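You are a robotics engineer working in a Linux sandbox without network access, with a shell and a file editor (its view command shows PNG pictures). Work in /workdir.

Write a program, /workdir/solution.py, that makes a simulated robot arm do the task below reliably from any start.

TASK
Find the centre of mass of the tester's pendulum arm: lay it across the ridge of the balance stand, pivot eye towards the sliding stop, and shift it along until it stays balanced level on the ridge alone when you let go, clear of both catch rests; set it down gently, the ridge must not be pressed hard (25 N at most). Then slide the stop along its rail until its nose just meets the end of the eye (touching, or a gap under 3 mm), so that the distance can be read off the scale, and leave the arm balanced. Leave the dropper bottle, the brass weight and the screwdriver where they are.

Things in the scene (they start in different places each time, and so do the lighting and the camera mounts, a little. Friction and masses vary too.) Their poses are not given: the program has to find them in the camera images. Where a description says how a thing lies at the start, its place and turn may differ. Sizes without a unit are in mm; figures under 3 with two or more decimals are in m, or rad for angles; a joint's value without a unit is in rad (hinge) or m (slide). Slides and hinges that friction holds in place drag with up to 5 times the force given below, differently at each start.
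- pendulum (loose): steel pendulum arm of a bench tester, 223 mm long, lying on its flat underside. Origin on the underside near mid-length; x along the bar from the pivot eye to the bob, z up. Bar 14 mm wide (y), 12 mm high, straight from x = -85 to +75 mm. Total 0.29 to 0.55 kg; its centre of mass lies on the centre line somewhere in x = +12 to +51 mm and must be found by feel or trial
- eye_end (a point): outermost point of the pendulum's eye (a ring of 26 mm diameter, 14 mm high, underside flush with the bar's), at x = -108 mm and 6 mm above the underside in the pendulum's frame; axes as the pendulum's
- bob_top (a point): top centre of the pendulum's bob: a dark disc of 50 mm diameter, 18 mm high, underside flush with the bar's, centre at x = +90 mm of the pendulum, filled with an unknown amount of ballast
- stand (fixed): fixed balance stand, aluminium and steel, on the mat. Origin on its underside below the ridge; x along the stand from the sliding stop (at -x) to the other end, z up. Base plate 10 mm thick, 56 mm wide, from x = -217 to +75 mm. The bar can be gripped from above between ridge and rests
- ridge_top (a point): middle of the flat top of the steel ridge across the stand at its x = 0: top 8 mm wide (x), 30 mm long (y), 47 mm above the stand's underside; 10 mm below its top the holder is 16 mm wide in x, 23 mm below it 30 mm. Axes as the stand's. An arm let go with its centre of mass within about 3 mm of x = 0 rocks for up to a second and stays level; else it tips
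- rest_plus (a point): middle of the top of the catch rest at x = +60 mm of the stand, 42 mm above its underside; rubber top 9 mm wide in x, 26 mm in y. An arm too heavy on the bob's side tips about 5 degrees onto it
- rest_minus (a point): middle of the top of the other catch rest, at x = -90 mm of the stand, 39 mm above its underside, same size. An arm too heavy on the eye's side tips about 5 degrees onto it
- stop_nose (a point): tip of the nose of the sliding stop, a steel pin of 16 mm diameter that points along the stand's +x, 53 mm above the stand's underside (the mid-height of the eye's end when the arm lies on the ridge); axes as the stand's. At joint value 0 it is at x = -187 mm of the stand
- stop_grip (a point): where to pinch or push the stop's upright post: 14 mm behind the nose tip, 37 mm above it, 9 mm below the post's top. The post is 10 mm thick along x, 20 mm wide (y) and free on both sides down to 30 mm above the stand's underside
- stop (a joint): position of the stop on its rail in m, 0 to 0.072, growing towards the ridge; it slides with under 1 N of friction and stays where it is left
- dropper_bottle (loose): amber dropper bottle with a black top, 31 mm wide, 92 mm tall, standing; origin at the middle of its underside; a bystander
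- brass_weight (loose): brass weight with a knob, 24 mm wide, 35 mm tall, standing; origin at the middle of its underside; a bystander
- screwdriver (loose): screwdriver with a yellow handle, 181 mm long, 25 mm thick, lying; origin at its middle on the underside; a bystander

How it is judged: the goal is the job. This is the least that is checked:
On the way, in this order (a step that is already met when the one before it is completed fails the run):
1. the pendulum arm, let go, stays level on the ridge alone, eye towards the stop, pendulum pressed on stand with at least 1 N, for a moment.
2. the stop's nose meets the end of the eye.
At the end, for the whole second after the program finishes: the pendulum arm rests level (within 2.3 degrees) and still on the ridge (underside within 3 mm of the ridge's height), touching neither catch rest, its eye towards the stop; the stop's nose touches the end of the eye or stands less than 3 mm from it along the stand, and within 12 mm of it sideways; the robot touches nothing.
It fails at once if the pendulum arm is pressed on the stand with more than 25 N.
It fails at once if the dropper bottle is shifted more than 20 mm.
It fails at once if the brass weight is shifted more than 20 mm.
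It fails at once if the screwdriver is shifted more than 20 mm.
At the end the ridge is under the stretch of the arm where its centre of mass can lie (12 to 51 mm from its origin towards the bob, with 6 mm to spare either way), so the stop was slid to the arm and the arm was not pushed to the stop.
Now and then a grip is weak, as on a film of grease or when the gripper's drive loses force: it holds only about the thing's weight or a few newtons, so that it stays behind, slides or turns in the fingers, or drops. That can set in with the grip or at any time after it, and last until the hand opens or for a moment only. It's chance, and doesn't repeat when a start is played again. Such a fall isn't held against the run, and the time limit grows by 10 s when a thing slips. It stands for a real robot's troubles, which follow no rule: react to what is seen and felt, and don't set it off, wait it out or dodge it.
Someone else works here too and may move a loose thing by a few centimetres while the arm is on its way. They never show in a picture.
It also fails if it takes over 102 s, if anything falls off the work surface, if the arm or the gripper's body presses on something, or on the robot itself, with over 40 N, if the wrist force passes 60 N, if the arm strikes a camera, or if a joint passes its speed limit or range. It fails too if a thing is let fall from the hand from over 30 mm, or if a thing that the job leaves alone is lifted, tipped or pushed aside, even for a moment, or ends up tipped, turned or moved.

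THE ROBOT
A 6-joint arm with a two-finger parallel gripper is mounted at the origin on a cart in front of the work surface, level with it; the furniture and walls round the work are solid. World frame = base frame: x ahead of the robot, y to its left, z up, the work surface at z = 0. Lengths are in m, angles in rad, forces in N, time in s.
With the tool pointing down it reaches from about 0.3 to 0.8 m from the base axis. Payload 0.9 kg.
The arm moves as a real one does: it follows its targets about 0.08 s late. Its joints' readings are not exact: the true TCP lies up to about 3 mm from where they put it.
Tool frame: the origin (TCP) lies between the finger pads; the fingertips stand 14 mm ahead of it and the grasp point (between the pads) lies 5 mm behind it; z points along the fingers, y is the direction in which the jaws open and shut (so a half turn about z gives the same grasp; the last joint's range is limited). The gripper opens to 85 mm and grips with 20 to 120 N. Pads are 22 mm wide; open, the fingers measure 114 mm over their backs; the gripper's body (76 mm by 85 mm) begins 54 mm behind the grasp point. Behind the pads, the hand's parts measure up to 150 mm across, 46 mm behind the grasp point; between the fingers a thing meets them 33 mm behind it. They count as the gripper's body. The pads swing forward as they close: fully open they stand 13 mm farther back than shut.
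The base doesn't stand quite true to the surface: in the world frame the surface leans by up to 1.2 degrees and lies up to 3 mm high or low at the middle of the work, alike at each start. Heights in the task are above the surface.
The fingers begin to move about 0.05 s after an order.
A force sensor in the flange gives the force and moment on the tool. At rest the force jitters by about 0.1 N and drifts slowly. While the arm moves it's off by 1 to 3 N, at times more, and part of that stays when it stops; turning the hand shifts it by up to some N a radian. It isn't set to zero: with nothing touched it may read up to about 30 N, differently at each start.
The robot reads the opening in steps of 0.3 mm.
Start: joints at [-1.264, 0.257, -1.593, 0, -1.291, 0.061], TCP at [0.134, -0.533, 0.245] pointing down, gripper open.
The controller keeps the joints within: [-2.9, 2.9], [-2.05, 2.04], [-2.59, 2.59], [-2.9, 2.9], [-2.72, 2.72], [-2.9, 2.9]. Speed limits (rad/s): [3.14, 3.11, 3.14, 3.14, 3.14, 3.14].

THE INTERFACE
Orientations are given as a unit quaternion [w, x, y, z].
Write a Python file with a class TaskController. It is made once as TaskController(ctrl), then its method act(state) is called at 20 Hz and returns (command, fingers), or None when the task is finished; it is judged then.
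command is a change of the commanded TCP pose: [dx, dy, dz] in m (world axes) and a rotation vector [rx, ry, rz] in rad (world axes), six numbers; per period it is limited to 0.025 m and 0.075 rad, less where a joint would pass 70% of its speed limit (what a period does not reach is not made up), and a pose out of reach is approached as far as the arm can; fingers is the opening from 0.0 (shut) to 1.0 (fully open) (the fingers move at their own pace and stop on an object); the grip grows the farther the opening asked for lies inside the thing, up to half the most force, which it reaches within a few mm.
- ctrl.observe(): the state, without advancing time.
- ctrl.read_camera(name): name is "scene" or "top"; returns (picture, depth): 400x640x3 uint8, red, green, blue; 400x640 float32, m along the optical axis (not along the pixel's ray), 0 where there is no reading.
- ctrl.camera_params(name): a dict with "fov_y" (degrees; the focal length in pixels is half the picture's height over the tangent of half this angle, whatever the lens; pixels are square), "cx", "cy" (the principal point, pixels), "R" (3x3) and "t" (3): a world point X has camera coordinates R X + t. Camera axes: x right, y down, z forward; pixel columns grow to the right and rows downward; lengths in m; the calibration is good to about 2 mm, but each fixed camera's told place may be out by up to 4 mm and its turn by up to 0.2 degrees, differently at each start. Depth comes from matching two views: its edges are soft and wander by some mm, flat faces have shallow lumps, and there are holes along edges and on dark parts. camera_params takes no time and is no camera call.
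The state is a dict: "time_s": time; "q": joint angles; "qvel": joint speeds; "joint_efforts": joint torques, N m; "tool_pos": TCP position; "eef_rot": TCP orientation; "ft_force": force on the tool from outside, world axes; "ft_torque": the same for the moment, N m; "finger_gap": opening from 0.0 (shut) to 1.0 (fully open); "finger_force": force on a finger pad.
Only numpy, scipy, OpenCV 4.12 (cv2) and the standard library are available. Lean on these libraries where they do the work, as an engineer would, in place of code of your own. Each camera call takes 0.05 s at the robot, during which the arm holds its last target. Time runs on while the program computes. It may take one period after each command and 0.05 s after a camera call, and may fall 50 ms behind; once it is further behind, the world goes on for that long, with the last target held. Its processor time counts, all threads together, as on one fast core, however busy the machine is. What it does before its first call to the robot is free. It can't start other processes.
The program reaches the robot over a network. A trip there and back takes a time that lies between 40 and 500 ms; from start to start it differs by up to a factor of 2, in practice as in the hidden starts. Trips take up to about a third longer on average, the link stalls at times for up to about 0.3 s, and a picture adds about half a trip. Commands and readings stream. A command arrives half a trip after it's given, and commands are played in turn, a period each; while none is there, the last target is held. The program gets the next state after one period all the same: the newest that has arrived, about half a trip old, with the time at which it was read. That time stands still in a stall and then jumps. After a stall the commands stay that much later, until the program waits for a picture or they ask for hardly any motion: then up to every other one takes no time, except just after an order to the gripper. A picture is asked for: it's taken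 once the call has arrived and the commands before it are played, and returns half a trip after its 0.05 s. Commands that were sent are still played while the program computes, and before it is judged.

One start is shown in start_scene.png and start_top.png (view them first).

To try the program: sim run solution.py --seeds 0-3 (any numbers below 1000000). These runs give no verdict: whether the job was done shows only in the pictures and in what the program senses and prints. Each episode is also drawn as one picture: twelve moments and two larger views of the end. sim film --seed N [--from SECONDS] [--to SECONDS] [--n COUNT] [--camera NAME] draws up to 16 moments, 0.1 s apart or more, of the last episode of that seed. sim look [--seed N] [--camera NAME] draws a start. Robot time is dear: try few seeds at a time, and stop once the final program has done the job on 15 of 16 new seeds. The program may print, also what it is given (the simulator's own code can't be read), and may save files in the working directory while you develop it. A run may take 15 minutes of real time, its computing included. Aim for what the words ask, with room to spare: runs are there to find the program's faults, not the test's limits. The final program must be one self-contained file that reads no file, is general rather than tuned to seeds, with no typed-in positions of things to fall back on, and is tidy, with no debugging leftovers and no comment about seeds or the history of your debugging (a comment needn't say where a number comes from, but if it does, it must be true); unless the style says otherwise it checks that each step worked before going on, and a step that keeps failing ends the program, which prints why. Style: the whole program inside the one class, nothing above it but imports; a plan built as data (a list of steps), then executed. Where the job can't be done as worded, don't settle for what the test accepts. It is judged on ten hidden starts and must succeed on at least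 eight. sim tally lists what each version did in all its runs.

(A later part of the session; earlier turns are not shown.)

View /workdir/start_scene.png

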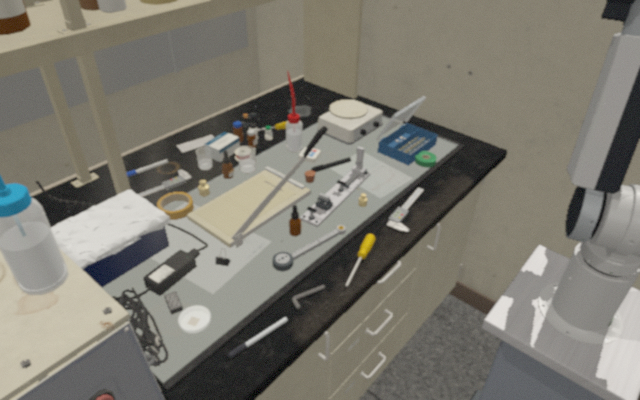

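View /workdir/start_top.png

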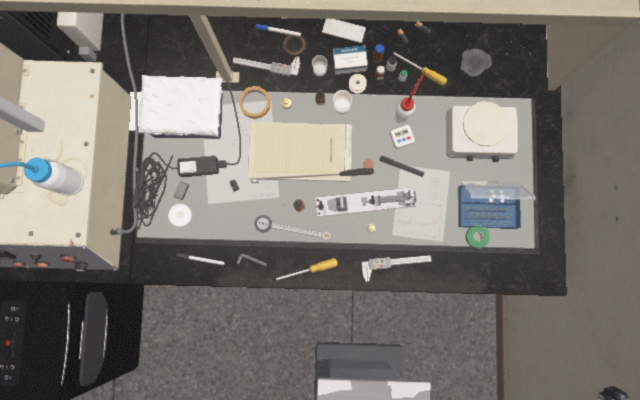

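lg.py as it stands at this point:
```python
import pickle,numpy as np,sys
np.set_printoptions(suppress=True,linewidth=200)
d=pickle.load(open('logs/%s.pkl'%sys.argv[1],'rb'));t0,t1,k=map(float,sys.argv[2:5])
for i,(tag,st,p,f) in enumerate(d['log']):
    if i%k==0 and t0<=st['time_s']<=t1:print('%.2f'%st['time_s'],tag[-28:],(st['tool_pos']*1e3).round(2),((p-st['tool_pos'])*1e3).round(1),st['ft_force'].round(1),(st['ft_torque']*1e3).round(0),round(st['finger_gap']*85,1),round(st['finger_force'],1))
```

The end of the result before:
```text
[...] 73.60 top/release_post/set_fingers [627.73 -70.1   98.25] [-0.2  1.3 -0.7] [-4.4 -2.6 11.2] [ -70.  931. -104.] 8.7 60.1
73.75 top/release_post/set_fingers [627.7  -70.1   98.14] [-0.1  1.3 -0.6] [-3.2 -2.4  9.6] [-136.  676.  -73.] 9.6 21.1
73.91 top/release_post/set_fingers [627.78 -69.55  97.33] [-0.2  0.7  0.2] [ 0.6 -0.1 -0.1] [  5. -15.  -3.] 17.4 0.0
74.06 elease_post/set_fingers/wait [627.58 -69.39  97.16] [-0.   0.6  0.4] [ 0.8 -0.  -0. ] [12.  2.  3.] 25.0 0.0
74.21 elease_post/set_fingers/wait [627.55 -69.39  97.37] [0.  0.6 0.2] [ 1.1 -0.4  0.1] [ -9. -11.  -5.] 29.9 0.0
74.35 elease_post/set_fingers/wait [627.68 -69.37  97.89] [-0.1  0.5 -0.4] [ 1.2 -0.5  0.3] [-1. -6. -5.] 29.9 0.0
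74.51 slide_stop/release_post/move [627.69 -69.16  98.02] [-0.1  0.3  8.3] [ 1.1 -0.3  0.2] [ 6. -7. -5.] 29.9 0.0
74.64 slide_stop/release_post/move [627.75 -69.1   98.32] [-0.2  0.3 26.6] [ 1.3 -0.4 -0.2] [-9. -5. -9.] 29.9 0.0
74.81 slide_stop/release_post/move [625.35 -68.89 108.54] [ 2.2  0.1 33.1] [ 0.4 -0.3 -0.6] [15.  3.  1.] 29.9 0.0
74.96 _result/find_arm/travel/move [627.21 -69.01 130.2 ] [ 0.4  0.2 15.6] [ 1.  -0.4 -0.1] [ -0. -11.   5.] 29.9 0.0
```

```bash
cd /workdir; python3 lg.py 5152 35 43 3 | cut -c1-130; python3 lg.py 5152 19.2 19.7 3; cat > hy.py <<'E'
import pickle,numpy as np,sys
np.set_printoptions(suppress=True,linewidth=200,precision=2)
L=pickle.load(open('logs/%s.pkl'%sys.argv[1],'rb'))['log']
q=np.array([l[1]['q'] for l in L]);v=np.array([l[1]['qvel'] for l in L]);W=np.array([np.r_[l[1]['ft_force'],l[1]['ft_torque']*1e3] for l in L]);ff=np.array([l[1]['finger_force'] for l in L]);t=np.array([l[1]['time_s'] for l in L])
from scipy.spatial.transform import Rotation as R
Q=R.from_quat([np.roll(l[1]['eef_rot'],-1) for l in L]);P=np.array([l[1]['tool_pos'] for l in L])
ok=(np.convolve(ff>0,np.ones(7),'same')==0)&(abs(v).max(1)<.03)&(t>4)
print(ok.sum())
for name,x in(('q',q),('p',np.c_[P,q[:,5]])):
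 for lam in (1e9,.0001,.0003,.001,.003,.01,.03):
  h=np.zeros_like(x)
  for i in range(1,len(x)):
    d=x[i]-x[i-1];h[i]=np.sign(d)+(h[i-1]-np.sign(d))*np.exp(-abs(d)/lam)
  A=np.c_[h,q[:,[0,1,2,5]],np.sin(q[:,5]),np.cos(q[:,5]),t/50,t*0+1][ok]
  c=np.linalg.lstsq(A,W[ok],rcond=None)[0];print(name,lam,(A@c-W[ok]).std(0))
  if lam==.001:print(c[:x.shape[1]])
E
python3 hy.py 5152
```

```text
35.12 grip_arm/feel_mat/descend [548.58 368.57  32.19] [-0.3  0.1 -2.7] [ 0.4 -1.7  0.8] [-23.  -1. -11.] 38.1 0.0
35.26 grip_arm/feel_mat/descend [548.36 368.4   30.9 ] [-0.1  0.3 -2.5] [ 0.3 -1.4  0.3] [-21.   5.   0.] 38.1 0.0
35.42 grip_arm/feel_mat/descend [548.33 368.39  29.66] [-0.1  0.3 -2.3] [ 0.4 -1.4  0.8] [-22.   2.  -0.] 38.1 0.0
35.58 grip_arm/feel_mat/descend [548.34 368.4   28.63] [-0.1  0.3 -2.3] [ 0.4 -1.3  0.8] [-17.  -6.  -9.] 38.1 0.0
35.73 grip_arm/feel_mat/descend [548.35 368.38  27.56] [-0.1  0.3 -2.3] [ 1.  -1.8  1.1] [-17. -11. -12.] 38.1 0.0
35.88 grip_arm/feel_mat/descend [548.35 368.39  26.52] [-0.1  0.3 -2.3] [ 0.7 -1.7  0.7] [-14.  -3. -14.] 38.1 0.0
36.01 grip_arm/feel_mat/descend [548.35 368.39  25.58] [-0.1  0.3 -2.4] [ 0.7 -1.4  0.6] [-1.  7. -4.] 38.1 0.0
36.17 grip_arm/feel_mat/descend [548.35 368.39  24.42] [-0.1  0.3 -2.3] [ 0.5 -1.3  0.6] [-19.  -1.  -1.] 38.1 0.0
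36.33 grip_arm/feel_mat/descend [548.35 368.39  23.36] [-0.1  0.3 -2.3] [ 0.3 -1.3  0.6] [-9.  3. -7.] 38.1 0.0
36.48 grip_arm/feel_mat/descend [548.35 368.39  22.37] [-0.1  0.3 -2.4] [ 0.4 -1.4  0.8] [-11.   9. -14.] 38.1 0.0
36.62 grip_arm/feel_mat/descend [548.34 368.39  21.33] [-0.1  0.3 -2.4] [ 0.1 -1.3  0.7] [-24.   0. -16.] 38.1 0.0
36.77 grip_arm/feel_mat/descend [548.35 368.38  20.28] [-0.1  0.3 -2.4] [ 0.3 -1.7  0.5] [-15. -10.  -9.] 38.1 0.0
36.92 grip_arm/feel_mat/descend [548.34 368.39  19.22] [-0.1  0.3 -2.4] [ 0.3 -1.6  0.7] [-10.  -1.  -3.] 38.1 0.0
37.08 rip_arm/feel_mat/settle/wait [548.36 368.4   19.05] [-0.1  0.3 -2.2] [-1.4 -2.9  7.8] [-225.  397.   -7.] 38.1 3.6
37.22 rip_arm/feel_mat/settle/wait [548.38 368.39  19.02] [-0.1  0.3 -2.2] [-2.5 -2.8 13.5] [-179.  662.    7.] 38.1 6.4
37.37 grip_arm/move [548.37 368.39  19.03] [-0.1  0.3 -1.3] [-2.6 -2.9 13.5] [-195.  666.   -4.] 38.1 6.4
37.52 grip_arm/move [548.38 368.39  19.01] [-0.1  0.3  6.1] [-2.5 -2.9 13.4] [-201.  647.   -6.] 38.1 6.4
37.67 grip_arm/settle/wait [548.36 368.4   19.03] [-0.1  0.3  9. ] [-1.8 -2.2 12. ] [-92. 521.   5.] 38.1 5.8
37.81 grip_arm/settle/wait [547.14 367.47  21.66] [1.1 1.2 6.4] [ 0.5 -1.4  0.5] [-15.  -2. -21.] 38.1 0.0
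37.96 grip_arm/settle/wait [547.27 367.56  25.95] [1.  1.1 2.1] [ 0.6 -1.5 -0.3] [-13.   3.  -4.] 38.1 0.0
38.12 grip_arm/settle/wait [547.25 367.53  26.72] [1.  1.2 1.3] [ 0.3 -1.4 -0.6] [-34.  -1.  -3.] 38.1 0.0
38.27 grip_arm/settle/wait [547.63 367.82  27.51] [0.6 0.9 0.5] [ 0.3 -2.1 -0.2] [-14.  -5. -12.] 38.1 0.0
38.42 grip_arm/settle/wait [548.08 368.16  28.18] [ 0.2  0.5 -0.1] [ 0.6 -1.4 -0.2] [-25.   3. -22.] 38.1 0.0
38.58 grip_arm/settle/wait [548.24 368.28  28.41] [ 0.   0.4 -0.4] [ 0.7 -1.9 -0.2] [-22.   6.  -3.] 38.1 0.0
38.73 grip_arm/read_wrench [548.3  368.33  28.5 ] [-0.   0.4 -0.5] [ 0.6 -2.  -0.2] [-14.   4.  -0.] 38.1 0.0
38.86 grip_arm/read_wrench [548.33 368.36  28.55] [-0.1  0.3 -0.5] [ 0.6 -1.9 -0.3] [-19.  -9. -11.] 38.1 0.0
39.02 grip_arm/read_wrench [548.34 368.36  28.55] [-0.1  0.3 -0.5] [ 0.2 -1.8 -0.2] [-16.   6.  -5.] 38.1 0.0
39.17 grip_arm/read_wrench [548.36 368.36  28.57] [-0.1  0.3 -0.5] [ 0.6 -1.8 -0. ] [-28. -11.   1.] 38.1 0.0
39.33 grip_arm/read_wrench [548.35 368.37  28.57] [-0.1  0.3 -0.5] [ 0.6 -1.6  0.1] [-17.  -1.  -6.] 38.1 0.0
39.48 grip_arm/descend/read_wrench [548.35 368.38  28.57] [-0.1  0.3 -0.5] [ 0.5 -1.9 -0.3] [-12. -11.  -4.] 38.1 0.0
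39.62 grip_arm/descend [548.36 368.36  28.57] [-0.1  0.3 -2.8] [ 0.5 -1.7  0.1] [-28.   4.  -8.] 38.1 0.0
39.77 grip_arm/descend [548.36 368.37  28.58] [-0.1  0.3 -5. ] [ 0.4 -1.6 -0. ] [-25.   4.  -3.] 38.1 0.0
39.92 grip_arm/descend [548.67 368.6   28.58] [-0.4  0.1 -7.3] [ 0.1 -1.5  0.2] [-17.  13.  -1.] 38.1 0.0
40.08 grip_arm/descend [549.36 369.11  26.62] [-1.1 -0.4 -5.6] [ 0.4 -1.5 -0.2] [-42.   9. -17.] 38.1 0.0
40.23 grip_arm/descend [549.21 369.    23.23] [-0.9 -0.3 -2.2] [ 0.5 -1.1  0.1] [-23.  -8.  -8.] 38.1 0.0
40.38 grip_arm/settle/wait [549.16 368.96  22.57] [-0.9 -0.3 -1.5] [ 0.4 -1.7  0.3] [-5.  4. -2.] 38.1 0.0
40.52 grip_arm/settle/wait [549.17 368.98  22.49] [-0.9 -0.3 -1.5] [ 0.3 -1.9  0.4] [-39.   8.  -5.] 38.1 0.0
40.67 grip_arm/settle/wait [548.82 368.72  22.07] [-0.6 -0.  -1. ] [ 0.2 -1.7  0.7] [-4. 12. -8.] 38.1 0.0
40.83 grip_arm/settle/wait [548.53 368.49  21.76] [-0.3  0.2 -0.7] [ 0.3 -1.4  0.6] [-15.   1. -11.] 38.1 0.0
40.98 grip_arm/set_fingers [548.42 368.42  21.66] [-0.1  0.3 -0.6] [ 0.4 -1.3  0.7] [-3.  6. -9.] 38.1 0.0
41.10 grip_arm/set_fingers [548.38 368.39  21.62] [-0.1  0.3 -0.6] [ 0.4 -1.5  0.6] [-20.   3.  -0.] 38.1 0.0
41.27 grip_arm/set_fingers [548.36 368.36  21.6 ] [-0.1  0.3 -0.6] [ 0.1 -1.4  0.6] [ 1. 11.  0.] 23.3 0.0
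41.42 grip_arm/set_fingers/wait [548.6  368.52  21.83] [-0.3  0.2 -0.8] [-0.8 -1.7 14.7] [-10. 276.  -9.] 11.9 62.4
41.56 grip_arm/set_fingers/wait [548.61 368.53  21.84] [-0.3  0.2 -0.8] [-0.9 -1.8 15.6] [-81. 267. -15.] 11.9 62.4
41.72 grip_arm/set_fingers/wait [548.61 368.53  21.84] [-0.3  0.2 -0.8] [-0.8 -1.8 15.4] [-95. 271. -19.] 11.9 62.4
41.86 lift_arm/move [548.6  368.53  21.84] [-0.3  0.2  2.2] [-0.9 -2.1 15.6] [-82. 273. -20.] 11.9 62.4
42.02 lift_arm/move [548.6  368.53  21.83] [-0.3  0.2  8.3] [-0.8 -1.9 15.4] [-84. 270. -15.] 11.9 62.4
42.16 lift_arm/move [548.37 368.35  21.93] [-0.1  0.3 12.7] [ 1.1 -0.8 -2.4] [ 30. -43.  -4.] 11.9 60.1
42.33 lift_arm/settle/wait [546.63 367.08  27.02] [1.6 1.6 8. ] [ 0.5 -0.7 -3.4] [ 10. -16.   0.] 11.9 60.1
42.46 lift_arm/settle/wait [546.72 367.13  32.59] [1.5 1.6 2.4] [ 0.6 -1.8 -3.7] [-20.  22.  -3.] 11.9 60.1
42.62 lift_arm/settle/wait [547.5  367.74  34.36] [0.8 1.  0.7] [ 0.1 -1.3 -3.6] [14.  3. -4.] 11.9 60.1
42.77 lift_arm/settle/wait [547.9  368.02  34.77] [0.4 0.7 0.3] [ 0.4 -1.4 -3.5] [22. -4. -5.] 11.9 60.1
42.91 lift_arm/settle/wait [548.08 368.16  35.04] [ 0.2  0.5 -0. ] [ 0.3 -1.6 -3.7] [20.  8. -8.] 11.9 60.1
19.20 grip_arm/travel/move [503.78   8.74 153.22] [36.9 37.5 -0.5] [ 0.8 -1.  -0.5] [-23.  25.   0.] 38.1 0.0
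19.36 grip_arm/travel/move [527.12  32.2  153.33] [27.5 27.9 -0.5] [ 0.  -2.   0.6] [  2. -12.  -5.] 38.1 0.0
19.51 grip_arm/travel/move [546.08  51.51 153.03] [11.6 12.8 -0.2] [ 1.5 -1.3 -0.8] [ 18. -28. -10.] 38.1 0.0
19.66 grip_arm/travel/move [556.65  62.37 152.71] [ 1.2 17.7  0.2] [ 0.8 -0.1  0.8] [ 43. -31. -17.] 38.1 0.0
325
q 1000000000.0 [0.2  0.22 0.29 8.78 8.29 7.16]
q 0.0001 [0.19 0.2  0.18 8.52 8.3  7.12]
q 0.0003 [0.19 0.2  0.18 8.51 8.26 7.1 ]
q 0.001 [0.19 0.19 0.18 8.49 8.18 7.08]
[[-0.12 -0.25 -0.01 -1.35  3.58 -0.5 ]
 [-0.01  0.07  0.16  1.46 -3.06  0.59]
 [-0.1  -0.03 -0.12 -2.19  0.77  0.64]
 [-0.09 -0.06 -0.02 -2.49 -1.22 -2.5 ]
 [-0.05  0.    0.11 -0.24  2.49 -1.45]
 [ 0.14 -0.14 -0.16 -1.12  2.84 -0.48]]
q 0.003 [0.18 0.19 0.18 8.49 8.1  7.06]
q 0.01 [0.19 0.2  0.19 8.53 8.06 7.04]
q 0.03 [0.19 0.2  0.2  8.56 8.03 6.99]
p 1000000000.0 [0.19 0.2  0.27 8.67 8.25 7.15]
p 0.0001 [0.2  0.2  0.21 8.55 8.16 7.09]
p 0.0003 [0.2  0.19 0.2  8.5  8.25 7.12]
p 0.001 [0.19 0.19 0.19 8.49 8.23 7.11]
[[-0.18 -0.05 -0.11 -2.7  -0.34  0.15]
 [-0.07 -0.24 -0.06 -2.61  2.84 -0.32]
 [ 0.05 -0.04 -0.3  -1.53  0.92  1.33]
 [ 0.14 -0.16 -0.16 -0.7   3.69  0.31]]
p 0.003 [0.19 0.19 0.18 8.53 8.23 7.09]
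p 0.01 [0.2  0.2  0.2  8.6  8.17 7.  ]
p 0.03 [0.19 0.2  0.24 8.68 8.16 6.96]
```

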